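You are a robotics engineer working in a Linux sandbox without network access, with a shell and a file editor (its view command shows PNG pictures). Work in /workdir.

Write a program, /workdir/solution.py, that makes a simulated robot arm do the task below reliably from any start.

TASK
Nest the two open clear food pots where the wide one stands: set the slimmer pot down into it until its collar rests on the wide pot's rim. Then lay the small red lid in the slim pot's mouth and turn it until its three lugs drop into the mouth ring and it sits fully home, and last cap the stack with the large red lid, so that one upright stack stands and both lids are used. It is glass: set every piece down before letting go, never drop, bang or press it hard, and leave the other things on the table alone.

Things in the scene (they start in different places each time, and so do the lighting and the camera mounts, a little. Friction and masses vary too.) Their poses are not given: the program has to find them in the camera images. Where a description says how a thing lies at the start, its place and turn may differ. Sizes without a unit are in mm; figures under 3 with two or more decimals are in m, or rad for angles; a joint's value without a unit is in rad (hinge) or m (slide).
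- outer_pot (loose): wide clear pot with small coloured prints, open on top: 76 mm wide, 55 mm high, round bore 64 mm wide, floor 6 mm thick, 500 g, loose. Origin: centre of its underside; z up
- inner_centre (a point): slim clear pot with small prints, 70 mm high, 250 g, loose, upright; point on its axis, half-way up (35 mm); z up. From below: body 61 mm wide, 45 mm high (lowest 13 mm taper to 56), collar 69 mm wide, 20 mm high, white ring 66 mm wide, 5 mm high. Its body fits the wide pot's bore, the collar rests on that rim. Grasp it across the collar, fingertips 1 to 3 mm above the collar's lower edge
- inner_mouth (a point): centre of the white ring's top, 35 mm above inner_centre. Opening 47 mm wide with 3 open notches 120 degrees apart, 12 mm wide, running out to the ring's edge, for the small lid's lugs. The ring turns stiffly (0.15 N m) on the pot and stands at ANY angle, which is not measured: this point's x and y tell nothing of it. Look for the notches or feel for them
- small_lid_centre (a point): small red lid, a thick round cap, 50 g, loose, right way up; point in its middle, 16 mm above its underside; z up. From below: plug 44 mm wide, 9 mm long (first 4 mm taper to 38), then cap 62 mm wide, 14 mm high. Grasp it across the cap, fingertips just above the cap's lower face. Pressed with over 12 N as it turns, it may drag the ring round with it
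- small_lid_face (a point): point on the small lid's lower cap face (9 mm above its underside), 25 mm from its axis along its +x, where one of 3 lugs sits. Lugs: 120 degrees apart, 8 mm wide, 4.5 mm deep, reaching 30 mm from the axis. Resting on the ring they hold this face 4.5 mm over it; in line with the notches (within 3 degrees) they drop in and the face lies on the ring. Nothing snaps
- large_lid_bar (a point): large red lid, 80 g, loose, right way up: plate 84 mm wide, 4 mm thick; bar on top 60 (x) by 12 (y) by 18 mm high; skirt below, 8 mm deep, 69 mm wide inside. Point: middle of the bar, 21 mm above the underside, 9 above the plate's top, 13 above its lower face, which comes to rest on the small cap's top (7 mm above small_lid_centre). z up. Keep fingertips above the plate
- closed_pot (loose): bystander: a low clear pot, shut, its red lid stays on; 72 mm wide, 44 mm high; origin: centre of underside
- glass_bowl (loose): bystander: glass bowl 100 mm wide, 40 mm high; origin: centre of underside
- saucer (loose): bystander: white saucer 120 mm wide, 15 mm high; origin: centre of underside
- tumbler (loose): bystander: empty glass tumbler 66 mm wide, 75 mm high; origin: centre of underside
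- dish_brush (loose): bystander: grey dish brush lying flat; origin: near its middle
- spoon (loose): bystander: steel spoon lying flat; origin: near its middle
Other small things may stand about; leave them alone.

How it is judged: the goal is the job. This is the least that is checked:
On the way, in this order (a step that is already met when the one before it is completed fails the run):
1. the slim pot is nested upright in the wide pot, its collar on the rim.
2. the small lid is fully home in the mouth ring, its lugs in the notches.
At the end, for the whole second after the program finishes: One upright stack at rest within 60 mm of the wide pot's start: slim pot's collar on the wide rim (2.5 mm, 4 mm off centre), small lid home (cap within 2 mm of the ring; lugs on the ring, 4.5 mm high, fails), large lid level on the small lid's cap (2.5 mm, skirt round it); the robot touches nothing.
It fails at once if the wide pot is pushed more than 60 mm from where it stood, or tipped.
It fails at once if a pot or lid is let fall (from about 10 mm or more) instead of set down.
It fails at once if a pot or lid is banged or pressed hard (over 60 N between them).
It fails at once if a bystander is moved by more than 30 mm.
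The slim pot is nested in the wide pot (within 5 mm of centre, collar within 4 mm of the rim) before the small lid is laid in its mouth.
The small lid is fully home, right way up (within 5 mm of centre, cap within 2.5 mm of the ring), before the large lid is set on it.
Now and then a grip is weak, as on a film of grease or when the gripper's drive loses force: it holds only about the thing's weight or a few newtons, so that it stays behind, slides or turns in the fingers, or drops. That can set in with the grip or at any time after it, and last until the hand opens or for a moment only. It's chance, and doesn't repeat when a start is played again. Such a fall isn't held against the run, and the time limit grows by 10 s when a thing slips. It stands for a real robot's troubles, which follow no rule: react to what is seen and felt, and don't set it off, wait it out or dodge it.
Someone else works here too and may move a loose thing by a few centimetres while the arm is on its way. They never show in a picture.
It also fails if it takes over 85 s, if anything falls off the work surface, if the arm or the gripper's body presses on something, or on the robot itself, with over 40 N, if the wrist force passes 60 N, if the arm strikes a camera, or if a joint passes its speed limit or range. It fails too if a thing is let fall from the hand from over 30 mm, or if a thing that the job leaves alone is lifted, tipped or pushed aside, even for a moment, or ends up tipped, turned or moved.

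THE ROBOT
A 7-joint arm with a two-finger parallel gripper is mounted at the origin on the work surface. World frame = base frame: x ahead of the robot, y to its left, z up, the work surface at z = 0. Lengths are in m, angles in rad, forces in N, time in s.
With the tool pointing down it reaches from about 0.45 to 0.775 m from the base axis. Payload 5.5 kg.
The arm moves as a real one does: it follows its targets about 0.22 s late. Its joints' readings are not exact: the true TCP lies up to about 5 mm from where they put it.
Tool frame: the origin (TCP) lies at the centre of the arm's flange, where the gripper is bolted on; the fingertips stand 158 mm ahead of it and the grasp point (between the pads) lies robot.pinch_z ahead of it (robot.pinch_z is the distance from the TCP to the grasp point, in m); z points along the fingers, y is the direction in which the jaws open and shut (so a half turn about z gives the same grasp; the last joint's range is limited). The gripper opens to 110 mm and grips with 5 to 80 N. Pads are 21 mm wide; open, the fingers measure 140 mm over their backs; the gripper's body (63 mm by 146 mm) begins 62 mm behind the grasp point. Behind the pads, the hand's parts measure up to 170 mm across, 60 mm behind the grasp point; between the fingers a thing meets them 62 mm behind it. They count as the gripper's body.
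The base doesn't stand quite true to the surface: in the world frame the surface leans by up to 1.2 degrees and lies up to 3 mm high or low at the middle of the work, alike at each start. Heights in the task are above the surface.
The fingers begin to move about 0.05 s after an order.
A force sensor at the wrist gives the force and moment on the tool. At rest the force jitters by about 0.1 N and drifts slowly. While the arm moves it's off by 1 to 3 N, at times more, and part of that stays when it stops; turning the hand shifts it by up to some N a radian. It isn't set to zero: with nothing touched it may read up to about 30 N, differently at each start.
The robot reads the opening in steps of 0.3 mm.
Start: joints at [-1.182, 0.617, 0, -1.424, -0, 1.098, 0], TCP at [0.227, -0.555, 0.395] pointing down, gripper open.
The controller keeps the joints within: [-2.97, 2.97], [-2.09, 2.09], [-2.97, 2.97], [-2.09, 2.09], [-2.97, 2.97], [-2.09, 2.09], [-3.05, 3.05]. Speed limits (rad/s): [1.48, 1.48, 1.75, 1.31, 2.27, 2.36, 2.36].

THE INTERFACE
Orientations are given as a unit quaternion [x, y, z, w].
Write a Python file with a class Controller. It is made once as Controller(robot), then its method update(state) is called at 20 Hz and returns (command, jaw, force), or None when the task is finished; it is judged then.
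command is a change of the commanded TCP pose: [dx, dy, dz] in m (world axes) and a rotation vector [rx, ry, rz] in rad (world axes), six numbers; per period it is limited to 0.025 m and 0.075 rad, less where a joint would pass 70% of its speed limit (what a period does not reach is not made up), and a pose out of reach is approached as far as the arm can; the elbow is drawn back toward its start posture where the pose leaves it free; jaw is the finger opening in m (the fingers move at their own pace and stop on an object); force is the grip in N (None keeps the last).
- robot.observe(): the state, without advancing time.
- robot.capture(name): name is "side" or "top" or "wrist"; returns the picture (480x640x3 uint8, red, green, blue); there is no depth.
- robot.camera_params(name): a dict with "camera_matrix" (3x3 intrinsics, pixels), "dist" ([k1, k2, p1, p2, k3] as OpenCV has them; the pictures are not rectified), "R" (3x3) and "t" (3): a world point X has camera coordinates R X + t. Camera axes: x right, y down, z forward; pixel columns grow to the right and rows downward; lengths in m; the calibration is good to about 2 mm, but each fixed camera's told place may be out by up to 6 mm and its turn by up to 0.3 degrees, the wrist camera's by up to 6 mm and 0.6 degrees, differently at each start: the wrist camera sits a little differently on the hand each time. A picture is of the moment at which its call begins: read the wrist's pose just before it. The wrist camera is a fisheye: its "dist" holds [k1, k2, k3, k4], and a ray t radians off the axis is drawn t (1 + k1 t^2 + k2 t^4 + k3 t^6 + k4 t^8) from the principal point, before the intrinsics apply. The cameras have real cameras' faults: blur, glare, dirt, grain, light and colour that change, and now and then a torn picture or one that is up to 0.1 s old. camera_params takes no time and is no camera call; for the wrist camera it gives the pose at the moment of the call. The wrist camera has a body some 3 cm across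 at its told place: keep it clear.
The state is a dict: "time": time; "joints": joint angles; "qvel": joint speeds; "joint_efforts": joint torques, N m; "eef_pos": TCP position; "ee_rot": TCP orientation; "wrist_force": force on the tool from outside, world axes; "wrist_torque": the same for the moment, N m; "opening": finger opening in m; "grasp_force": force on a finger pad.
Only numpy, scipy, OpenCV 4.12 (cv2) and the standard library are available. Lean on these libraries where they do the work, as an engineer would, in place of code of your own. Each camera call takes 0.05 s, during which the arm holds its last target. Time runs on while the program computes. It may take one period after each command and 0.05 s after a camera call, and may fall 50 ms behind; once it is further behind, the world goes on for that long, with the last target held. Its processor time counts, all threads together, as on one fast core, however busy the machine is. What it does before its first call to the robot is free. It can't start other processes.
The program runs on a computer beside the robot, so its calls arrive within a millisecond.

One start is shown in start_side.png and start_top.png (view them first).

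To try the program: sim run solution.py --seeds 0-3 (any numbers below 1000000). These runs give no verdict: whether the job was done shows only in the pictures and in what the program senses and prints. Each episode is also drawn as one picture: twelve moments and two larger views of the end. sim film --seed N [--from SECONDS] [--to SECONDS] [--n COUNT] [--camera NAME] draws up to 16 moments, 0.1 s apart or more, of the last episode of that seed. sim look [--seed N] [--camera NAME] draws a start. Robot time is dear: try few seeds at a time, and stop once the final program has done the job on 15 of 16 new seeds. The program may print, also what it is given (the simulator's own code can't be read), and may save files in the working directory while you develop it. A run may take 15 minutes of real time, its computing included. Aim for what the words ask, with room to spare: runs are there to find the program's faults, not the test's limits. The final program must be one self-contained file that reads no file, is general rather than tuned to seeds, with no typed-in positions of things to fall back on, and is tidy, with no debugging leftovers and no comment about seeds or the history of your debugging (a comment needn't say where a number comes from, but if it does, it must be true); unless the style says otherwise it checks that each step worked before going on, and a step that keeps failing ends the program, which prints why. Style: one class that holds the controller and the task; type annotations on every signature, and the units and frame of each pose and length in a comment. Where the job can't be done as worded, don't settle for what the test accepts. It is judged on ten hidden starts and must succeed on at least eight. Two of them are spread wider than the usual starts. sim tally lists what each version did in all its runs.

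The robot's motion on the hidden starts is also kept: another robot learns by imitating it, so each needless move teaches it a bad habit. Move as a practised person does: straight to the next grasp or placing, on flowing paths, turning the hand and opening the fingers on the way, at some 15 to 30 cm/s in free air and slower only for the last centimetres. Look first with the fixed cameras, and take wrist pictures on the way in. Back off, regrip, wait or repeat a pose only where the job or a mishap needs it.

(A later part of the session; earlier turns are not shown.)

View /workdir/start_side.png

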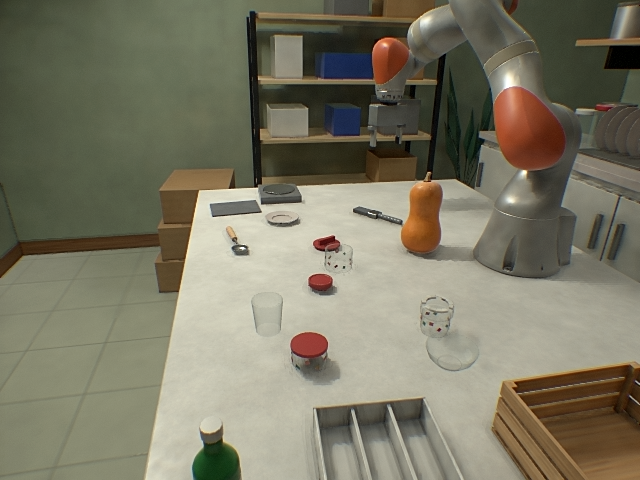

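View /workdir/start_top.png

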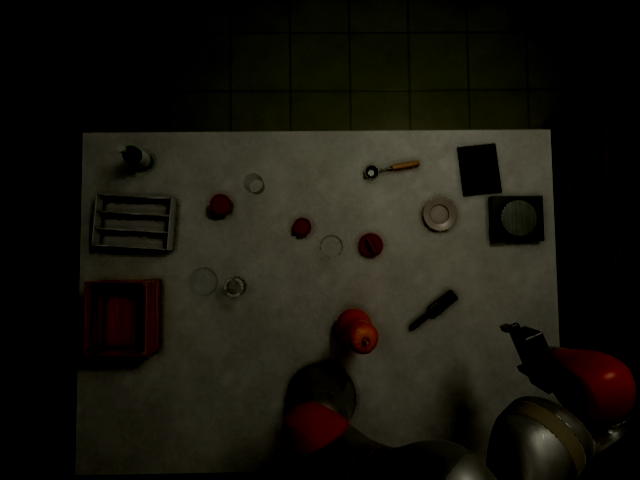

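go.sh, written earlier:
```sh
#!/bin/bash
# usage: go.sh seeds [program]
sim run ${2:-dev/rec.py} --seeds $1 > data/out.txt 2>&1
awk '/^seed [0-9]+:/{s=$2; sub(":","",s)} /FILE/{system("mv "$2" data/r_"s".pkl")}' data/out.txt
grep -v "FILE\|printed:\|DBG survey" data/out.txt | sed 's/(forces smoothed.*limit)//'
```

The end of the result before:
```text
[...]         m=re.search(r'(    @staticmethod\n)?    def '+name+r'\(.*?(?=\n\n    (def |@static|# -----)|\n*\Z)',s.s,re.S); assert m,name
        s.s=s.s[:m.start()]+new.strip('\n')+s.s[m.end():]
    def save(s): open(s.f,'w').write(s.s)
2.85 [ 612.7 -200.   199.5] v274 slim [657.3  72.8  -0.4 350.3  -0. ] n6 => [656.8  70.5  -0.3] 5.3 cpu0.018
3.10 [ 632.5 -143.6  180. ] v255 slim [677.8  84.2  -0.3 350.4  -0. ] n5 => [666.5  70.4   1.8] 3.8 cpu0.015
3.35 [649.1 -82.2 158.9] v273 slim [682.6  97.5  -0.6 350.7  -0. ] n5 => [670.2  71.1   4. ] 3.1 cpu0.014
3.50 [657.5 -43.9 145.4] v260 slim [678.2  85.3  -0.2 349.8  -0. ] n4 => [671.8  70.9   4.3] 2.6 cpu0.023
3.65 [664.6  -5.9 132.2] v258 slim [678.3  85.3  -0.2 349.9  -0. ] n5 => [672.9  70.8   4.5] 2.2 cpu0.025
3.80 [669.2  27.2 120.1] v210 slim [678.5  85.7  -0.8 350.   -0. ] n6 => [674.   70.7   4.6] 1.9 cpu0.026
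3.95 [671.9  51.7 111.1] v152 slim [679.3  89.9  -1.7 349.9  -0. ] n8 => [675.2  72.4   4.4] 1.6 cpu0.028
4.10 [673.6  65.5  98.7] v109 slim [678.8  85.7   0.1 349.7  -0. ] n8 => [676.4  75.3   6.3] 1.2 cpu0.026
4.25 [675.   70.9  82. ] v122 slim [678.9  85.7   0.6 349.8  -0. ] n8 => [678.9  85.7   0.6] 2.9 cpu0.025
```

```bash
cd /workdir && cp solution.py dev/sol_v1.py && python3 - <<'E'
import sys; sys.path.insert(0,'dev')
from ed import Ed
e=Ed()
e.fn('_note_sighting','''
    def _note_sighting(self, piece: Piece, pose: Array, distance: float) -> None:
        """Filter a sighting (m, rad, table frame) from a distance (m) into a piece's place."""
        drift = self.velocity + np.cross([0.0, 0.0, self.yaw_rate], pose[:3] - self.pos)  # m/s
        doubt = 0.015 * distance**2 + 0.012 * np.linalg.norm(drift * [1.0, 1.0, 0.4])  # m
        surprise = pose[:3] - piece.pos
        size, expected = np.linalg.norm(surprise[:2]), np.hypot(piece.doubt, doubt)
        repeated = any(np.linalg.norm((pose[:3] - earlier) * [1.0, 1.0, 0.5]) < 0.002 for earlier in piece.recent)
        piece.recent.append(pose[:3])
        # A late picture shows the piece shifted along with the hand: such a shift counts only if it is seen again.
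        shift = drift * np.clip(surprise @ drift / (drift @ drift + 1e-9), 0.0, 0.1)
        late = np.linalg.norm(shift) > 0.0015 and np.linalg.norm((surprise - shift)[:2]) < 0.005
        if piece.sightings and late and not repeated:
            return
        if size > (0.003 if repeated else np.clip(3.0 * expected, 0.005, 0.01)):  # it has been moved
            piece.pos, piece.doubt, piece.sightings = pose[:3], (2 - repeated) * doubt, 1 + repeated
        else:
            gain = (piece.doubt / expected) ** 2
            piece.pos = piece.pos + gain * surprise
            piece.doubt = np.hypot(piece.doubt * np.sqrt(1 - gain), 0.0003)
            piece.sightings += 1
        piece.yaw, piece.seen = pose[3], self.time
''')
e.r('''        doubt (m) is that of pos; sightings counts the wrist pictures that agree with it, the last at seen (s).
''','''        doubt (m) is that of pos; sightings counts the wrist pictures that agree with it, the last at seen (s).
        recent holds its places (m, table frame) in the latest wrist pictures, whether they agree or not.
''')
e.r('''        return Piece(name=name, pos=np.zeros(3), yaw=0.0, prints=prints, colours=colours,
                     level=0.0, slack=0.0012 if name in PRINTS else 0.004, doubt=0.01, sightings=0, seen=-np.inf, absent=[])''','''        return Piece(name=name, pos=np.zeros(3), yaw=0.0, prints=prints, colours=colours,
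                     level=0.0, slack=0.0012 if name in PRINTS else 0.004, absent=[],
                     doubt=0.01, sightings=0, seen=-np.inf, recent=deque(maxlen=2))''')
e.save()
E
cat > dev/filt.py <<'E'
import sys,glob,importlib.util; sys.path.insert(0,'dev')
from show import *
def mod(f):
    sp=importlib.util.spec_from_file_location('m',f); m=importlib.util.module_from_spec(sp); sys.modules['m']=m; sp.loader.exec_module(m); return m
seqs=[]
for d in sorted(glob.glob('data/r_*')):
    sd=d.split('_')[1]
    try: D=load(sd)
    except Exception: continue
    logs={round(l['time'],3):(l,p) for p,l in zip(D['log'],D['log'][1:])}
    cur=None
    for im in D['ims']:
        if 'watch' not in im or 'vel' not in im or round(im['t'],3) not in logs: continue
        l,p=logs[round(im['t'],3)]
        if not l['ph'].endswith('_travel/_steer') : cur=None; continue
        n=im['watch'][0]
        if cur is None or cur['n']!=n: cur=dict(sd=sd,n=n,held=im['held'],p0=im['pieces'][n]['pos'],d0=im['pieces'][n]['doubt'],s=[]); seqs.append(cur)
        for f in im['fits']:
            if f[0]==n and not f[1] and f[2] is not None:
                cur['s'].append(dict(t=im['t'],pose=f[2],pos=im['pos'],vel=im['vel'],yr=(l['yaw']-p['yaw'])/(l['time']-p['time']),c=im['pos']+im['R']@D['eye'].centre))
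seqs=[s for s in seqs if len(s['s'])>=5]; print(len(seqs))
for f in ['dev/sol_v1.py','solution.py']:
    M=mod(f); c=M.Controller(None); rng=np.random.default_rng(0)
    def run(q,k=99,mv=0):
        p=c._new_piece(q['n']); p.pos=q['p0'].copy(); p.doubt=q['d0']; out=[]
        for i,s in enumerate(q['s']):
            c.time,c.pos,c.velocity,c.yaw_rate=s['t'],s['pos'],s['vel'],s['yr']; pose=s['pose'].copy()
            if i>=k: pose[:2]+=mv
            c._note_sighting(p,pose,np.linalg.norm(pose[:3]-s['c'])); out.append(np.r_[p.pos,p.doubt,p.sightings])
        return np.array(out)
    for held in (False,True):
        E=[];J=[];Z=[];MV=[]
        for q in seqs:
            if bool(q['held'])!=held: continue
            tr=np.median([s['pose'][:3] for s in q['s'][-3:]],0); o=run(q)
            near=np.array([np.linalg.norm(s['pos'][:2]-tr[:2])<.015 for s in q['s']])
            if not near.any(): continue
            e=np.linalg.norm(o[:,:2]-tr[:2],axis=1); E.append(e[-1]); J.append(e[near].max()); Z.append(abs(o[-1,2]-tr[2]))
            if f=='solution.py' and J[-1]>.004: print(' ',q['sd'],q['n'],q['s'][0]['t'],e*1e3,near*1)
            k0=near.argmax()
            for _ in range(20):
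                if k0<3: break
                k=rng.integers(1,k0-1); a=rng.uniform(0,6.28); mv=rng.uniform(.012,.04)*np.array([np.cos(a),np.sin(a)])
                MV.append(np.linalg.norm(run(q,k,mv)[k0,:2]-tr[:2]-mv))
        for nm,v in (('end',E),('maxnear',J),('z',Z),('moved',MV)): print(f,held,nm,len(v),np.quantile(v,[.5,.9,.97,1])*1e3)
E
python3 dev/filt.py
```

```text
Traceback (most recent call last):
  File "/workdir/dev/filt.py", line 17, in <module>
    if cur is None or cur['n']!=n: cur=dict(sd=sd,n=n,held=im['held'],p0=im['pieces'][n]['pos'],d0=im['pieces'][n]['doubt'],s=[]); seqs.append(cur)
                                                                         ~~~~~~~~~~~~^^^
KeyError: 's'
```

```bash
cd /workdir && sed -i "s/        n=im\['watch'\]\[0\]/        n=im['watch'][0]\n        if n not in im['pieces'] or 'doubt' not in im['pieces'][n]: continue/" dev/filt.py && python3 dev/filt.py
```

```text
72
dev/sol_v1.py False end 42 [0.3 0.8 1.7 1.9]
dev/sol_v1.py False maxnear 42 [0.7 1.6 2.3 2.6]
dev/sol_v1.py False z 42 [ 0.4  3.8  8.9 10.2]
dev/sol_v1.py False moved 820 [ 0.5  1.9  7.8 17. ]
dev/sol_v1.py True end 29 [0.4 0.9 1.7 3.4]
dev/sol_v1.py True maxnear 29 [0.5 1.3 1.8 3.4]
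dev/sol_v1.py True z 29 [0.1 0.5 0.7 0.8]
dev/sol_v1.py True moved 580 [ 0.3  2.  11.1 19.2]
solution.py False end 42 [0.2 0.6 0.9 1. ]
solution.py False maxnear 42 [0.6 1.2 1.9 2.5]
solution.py False z 42 [ 0.4  2.5  9.3 10.7]
solution.py False moved 820 [0.4 1.1 1.5 4.2]
solution.py True end 29 [0.3 0.9 1.5 3.5]
solution.py True maxnear 29 [0.5 1.1 1.5 3.5]
solution.py True z 29 [0.1 0.5 0.6 0.8]
solution.py True moved 580 [0.1 0.5 2.5 3.6]
```

```bash
cd /workdir && sed -i "s/            k0=near.argmax()/            if f=='solution.py' and Z[-1]>.0017: print(' Z',q['sd'],q['n'],q['s'][0]['t'],np.array([s['pose'][2] for s in q['s']])*1e3,o[:,2]*1e3)\n            k0=near.argmax()/" dev/filt.py && python3 dev/filt.py | grep -A3 " Z"
```

```text
 Z 12 slim 3.625 [-2.8 -4.6 -4.8 -0.4 -5.9 -1.5 -5.8 -4.1  1.1] [-2.  -2.  -4.8 -0.4 -5.9 -1.5 -5.8 -4.6 -1.6]
 Z 17 small 8.6333 [-3.3 -1.1 -0.4 -0.5 -2.9 -1.3 -9.8 -9.5  0.9] [-3.3 -1.1 -1.1 -0.6 -2.9 -1.3 -1.3 -1.3  0.5]
 Z 22 small 7.4917 [ -4.5  -3.   -3.    1.1  -2.1  -0.2 -11.8 -10.4   1.3] [-3.6 -3.3 -3.2 -1.9 -2.  -1.4 -1.4 -1.4  0.3]
 Z 5 large 19.25 [ -3.4  -1.5  -1.1  -0.4  -0.2  -2.2  -0.  -10.6  -9.4  -3.9] [-3.4 -1.9 -1.9 -1.2 -0.8 -0.8 -0.4 -0.4 -5.7 -4.7]
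 Z 8 small 7.5917 [ -0.7   4.2   3.2   2.9   2.  -11.4  -5.4   1. ] [-0.6  1.8  2.3  2.5  2.4  2.4  2.4  1.5]
solution.py False end 42 [0.2 0.6 0.9 1. ]
solution.py False maxnear 42 [0.6 1.2 1.9 2.5]
solution.py False z 42 [ 0.4  2.5  9.3 10.7]
```

```bash
cd /workdir && python3 - <<'E'
import sys; sys.path.insert(0,'dev')
from ed import Ed
e=Ed()
e.fn('_note_sighting','''
    def _note_sighting(self, piece: Piece, pose: Array, distance: float) -> None:
        """Filter a sighting (m, rad, table frame) from a distance (m) into a piece's place."""
        drift = self.velocity + np.cross([0.0, 0.0, self.yaw_rate], pose[:3] - self.pos)  # m/s
        doubt = 0.015 * distance**2 + 0.012 * np.linalg.norm(drift * [1.0, 1.0, 0.4])  # m
        surprise = pose[:3] - piece.pos
        size, expected = np.linalg.norm(surprise[:2]), np.hypot(piece.doubt, doubt)
        moved = size > 0.003 and any(np.linalg.norm(pose[:2] - earlier) < 0.002 for earlier in piece.recent)
        piece.recent.append(pose[:2])
        # A late picture shows the piece shifted along with the hand: such a shift counts only if it is seen again.
        shift = drift * np.clip(surprise @ drift / (drift @ drift + 1e-9), 0.0, 0.1)
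        if piece.sightings and np.linalg.norm(shift) > 0.0015 and np.linalg.norm((surprise - shift)[:2]) < 0.005 and not moved:
            return
        if moved:
            piece.pos, piece.doubt, piece.sightings = np.r_[pose[:2], piece.pos[2]], doubt, 2
        elif size > np.clip(3.0 * expected, 0.005, 0.01):
            piece.pos, piece.doubt, piece.sightings = pose[:3], 2.0 * doubt, 1
        else:
            gain = (piece.doubt / expected) ** 2
            piece.pos = piece.pos + gain * surprise
            piece.doubt = np.hypot(piece.doubt * np.sqrt(1 - gain), 0.0003)
            piece.sightings += 1
        piece.yaw, piece.seen = pose[3], self.time
''')
e.r('''        piece.level, piece.doubt, piece.sightings = piece.pos[2], 0.01, 0
''','''        piece.level, piece.doubt, piece.sightings = piece.pos[2], 0.01, 0
        piece.recent.clear()
''')
e.save()
E
python3 dev/filt.py | grep -v sol_v1
```

```text
72
 Z 12 slim 3.625 [-2.8 -4.6 -4.8 -0.4 -5.9 -1.5 -5.8 -4.1  1.1] [-2.  -2.  -2.  -0.4 -0.4 -0.4 -0.4 -3.  -0.8]
 Z 14 slim 1.1 [-3.5 -2.6 -2.1 -1.1 -3.7 -4.3] [-2.5 -2.6 -2.4 -1.7 -1.7 -1.7]
 Z 17 small 8.6333 [-3.3 -1.1 -0.4 -0.5 -2.9 -1.3 -9.8 -9.5  0.9] [-3.3 -1.1 -1.1 -0.6 -0.6 -0.6 -0.6 -0.6  0.6]
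 Z 22 small 7.4917 [ -4.5  -3.   -3.    1.1  -2.1  -0.2 -11.8 -10.4   1.3] [-3.6 -3.3 -3.2 -1.9 -2.  -1.4 -1.4 -1.4  0.3]
 Z 27 small 11.5833 [ 1.3  1.7 -0.4  3.   0.3  0.5 -1.6  0.8 -3.4] [1.1 1.4 0.7 1.4 1.2 1.  1.  0.9 0.9]
 Z 5 large 19.25 [ -3.4  -1.5  -1.1  -0.4  -0.2  -2.2  -0.  -10.6  -9.4  -3.9] [-3.4 -1.9 -1.9 -1.2 -0.8 -0.8 -0.4 -0.4 -0.4 -0.4]
 Z 8 small 7.5917 [ -0.7   4.2   3.2   2.9   2.  -11.4  -5.4   1. ] [-0.6  1.8  2.3  2.5  2.4  2.4  2.4  1.5]
solution.py False end 42 [0.2 0.5 0.9 1. ]
solution.py False maxnear 42 [0.5 1.6 2.4 3.5]
solution.py False z 42 [ 0.4  3.2  9.9 10.7]
solution.py False moved 820 [0.4 1.5 2.5 4.2]
solution.py True end 29 [0.4 0.9 2.2 3.5]
solution.py True maxnear 29 [0.5 1.3 2.2 3.5]
solution.py True z 29 [0.1 0.5 0.6 0.6]
solution.py True moved 580 [0.1 0.5 2.5 3.6]
```

```bash
cd /workdir && python3 dev/show.py 27 2.5 5.5; dev/go.sh 23,27
```

```text
3.58 [590.4  30.5 199.6] v274 slim [507.7 289.3  -0.2  23.6  -0. ] n8 => [507.4 287.7  -0.1] 5.3 cpu0.017
3.83 [583.1  89.8 179.8] v257 slim [480.8 307.2  -0.4  26.1  -0. ] n4 => [499.5 286.9   3.5] 3.9 cpu0.016
4.08 [568.2 151.6 158.4] v273 slim - => [499.5 286.9   3.5] 3.9 cpu0.018
4.23 [554.5 188.5 144.9] v261 slim - => [499.5 286.9   3.5] 3.9 cpu0.012
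4.38 [538.6 223.7 131.3] v258 slim [481.3 308.8   0.1  24.2  -0. ] n4 => [496.3 287.    5.8] 2.9 cpu0.022
4.53 [522.6 252.6 119.5] v207 slim [481.2 309.5  -0.6  24.3  -0. ] n5 => [494.4 289.3   5.9] 2.3 cpu0.024
4.68 [508.3 272.7 111.1] v150 slim [478.9 313.3  -1.5  24.4  -0. ] n6 => [478.9 313.3  -1.5] 5.7 cpu0.027
4.83 [498.3 285.3 101.3] v112 slim [481.3 310.2  -0.1  23.9  -0. ] n7 => [481.  310.6  -0.2] 2.0 cpu0.018
4.98 [488.  300.4  98.9] v117 slim - => [481.  310.6  -0.2] 2.0 cpu0.028
5.13 [482.9 308.3  90.7] v85 slim [481.5 310.2   0.4  23.8   0. ] n8 => [481.3 310.3   0.2] 1.2 cpu0.019
5.28 [481.6 310.2  71.5] v131 slim [481.9 310.4  -2.4  23.6  -0. ] n6 => [481.6 310.3   0.1] 1.0 cpu0.029
seed 23: ran (23.07 s, 0.33 s of it while the program computed)
  peaks : {'wrist_N': 22.6, 'joint_speed': 0.55}; upsets: ['inner_pot was moved 27 mm at 3.1 s']
    8.8 JUMP slim 3.1 [22. 18. -0.]; slim touch -0.6 slide [0. 0. 0.] | seen [ 0.2 -0.1 -0.4]
    16.0 small touch 1.0 slide [0. 0. 0.]; small touch -4.3 slide [0. 0. 0.] | seen [ 0.1  0.2 -0.5]
    21.1 large touch 1.8 slide [0. 0. 0.] | seen [-0.9 -0.4 -0.2]
    The stack is complete after 21.8 s.
seed 27: ran (25.99 s, 0.34 s of it while the program computed)
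  peaks : {'wrist_N': 16.0, 'joint_speed': 0.54}; upsets: ['inner_pot was moved 32 mm at 3.8 s']
    10.0 JUMP slim 3.6 [-4. 18. -0.]; JUMP slim 3.8 [-23.   5.  -0.]; slim touch -0.2 slide [0. 0. 0.] | seen [ 0.2  0.1 -0.7]
    18.6 small touch 0.6 slide [0. 0. 0.]; small touch -4.5 slide [0. 0. 0.] | seen [ 0.1  0.3 -0. ]
    24.0 JUMP wide 21.7 [-12.  -1.   0.]; JUMP wide 22.0 [13. -0.  0.]; large touch 0.5 slide [0. 0. 0.] | seen [-0.2 -0.4 -0.9]
    The stack is complete after 24.7 s.
2 run
```

```bash
cd /workdir && python3 dev/show.py 27 20.5 23.5 | cut -c1-230
```

```text
20.99 [ 592.8 -136.5   16. ] v0 large(H) [ -0.2  -0.1 -16.5   0.1  -0. ] n0 | wide - => [ 421.1 -121.6   -0.2] 0.7 cpu0.023
21.24 [ 592.7 -136.5   26.7] v100 large(H) [ -0.3  -0.  -16.6   0.1  -0. ] n0 | wide - => [ 421.1 -121.6   -0.2] 0.7 cpu0.028
21.49 [ 593.2 -136.7   71.9] v206 large(H) [ -0.4  -0.  -17.1   0.1  -0. ] n0 | wide - => [ 421.1 -121.6   -0.2] 0.7 cpu0.028
21.74 [ 587.4 -136.4  113.6] v144 large(H) [ -0.4  -0.1 -17.    0.1  -0. ] n0 | wide [ 408.9 -122.6    0.   335.8    0. ] n7 => [ 408.9 -122.6    0. ] 5.6 cpu0.035
21.99 [ 553.5 -135.1  127.9] v177 large(H) [ -0.4  -0.1 -16.7   0.1  -0. ] n0 | wide [ 421.8 -122.7   -0.1  336.2   -0. ] n8 => [ 421.8 -122.7    0. ] 3.7 cpu0.040
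22.14 [ 524.  -133.7  129.2] v184 large(H) [ -0.3  -0.1 -16.6   0.1  -0. ] n0 | wide [ 421.8 -122.4   -0.4  336.5   -0. ] n5 => [ 421.8 -122.5   -0.2] 2.6 cpu0.049
22.34 [ 490.2 -131.   129.5] v133 large(H) [ -0.3  -0.1 -16.4   0.1  -0. ] n0 | wide - => [ 421.8 -122.5   -0.2] 2.6 cpu0.034
22.49 [ 466.5 -128.3  129.3] v158 large(H) [ -0.2  -0.  -16.2   0.1  -0. ] n0 | wide - => [ 421.8 -122.5   -0.2] 2.6 cpu0.030
22.64 [ 440.7 -124.9  126.9] v160 large(H) [ -0.3  -0.2 -16.6   0.1  -0. ] n0 | wide - => [ 421.8 -122.5   -0.2] 2.6 cpu0.036
22.79 [ 427.2 -122.9  122.2] v68 large(H) [ -0.3  -0.1 -16.8   0.1  -0. ] n0 | wide [ 420.9 -121.5   -0.3  335.3   -0. ] n4 => [ 421.2 -121.8   -0.3] 1.5 cpu0.043
22.94 [ 423.3 -122.2  118. ] v27 large(H) [ -0.3  -0.1 -16.8   0.1  -0. ] n0 | wide [ 420.9 -121.5   -0.3  335.5   -0. ] n6 => [ 421.  -121.6   -0.3] 1.0 cpu0.046
23.09 [ 422.  -121.6  116.1] v16 large(H) [ -0.3  -0.1 -16.8   0.1  -0. ] n0 | wide [ 421.1 -121.5   -0.3  335.7   -0. ] n6 => [ 421.  -121.6   -0.3] 0.8 cpu0.044
```

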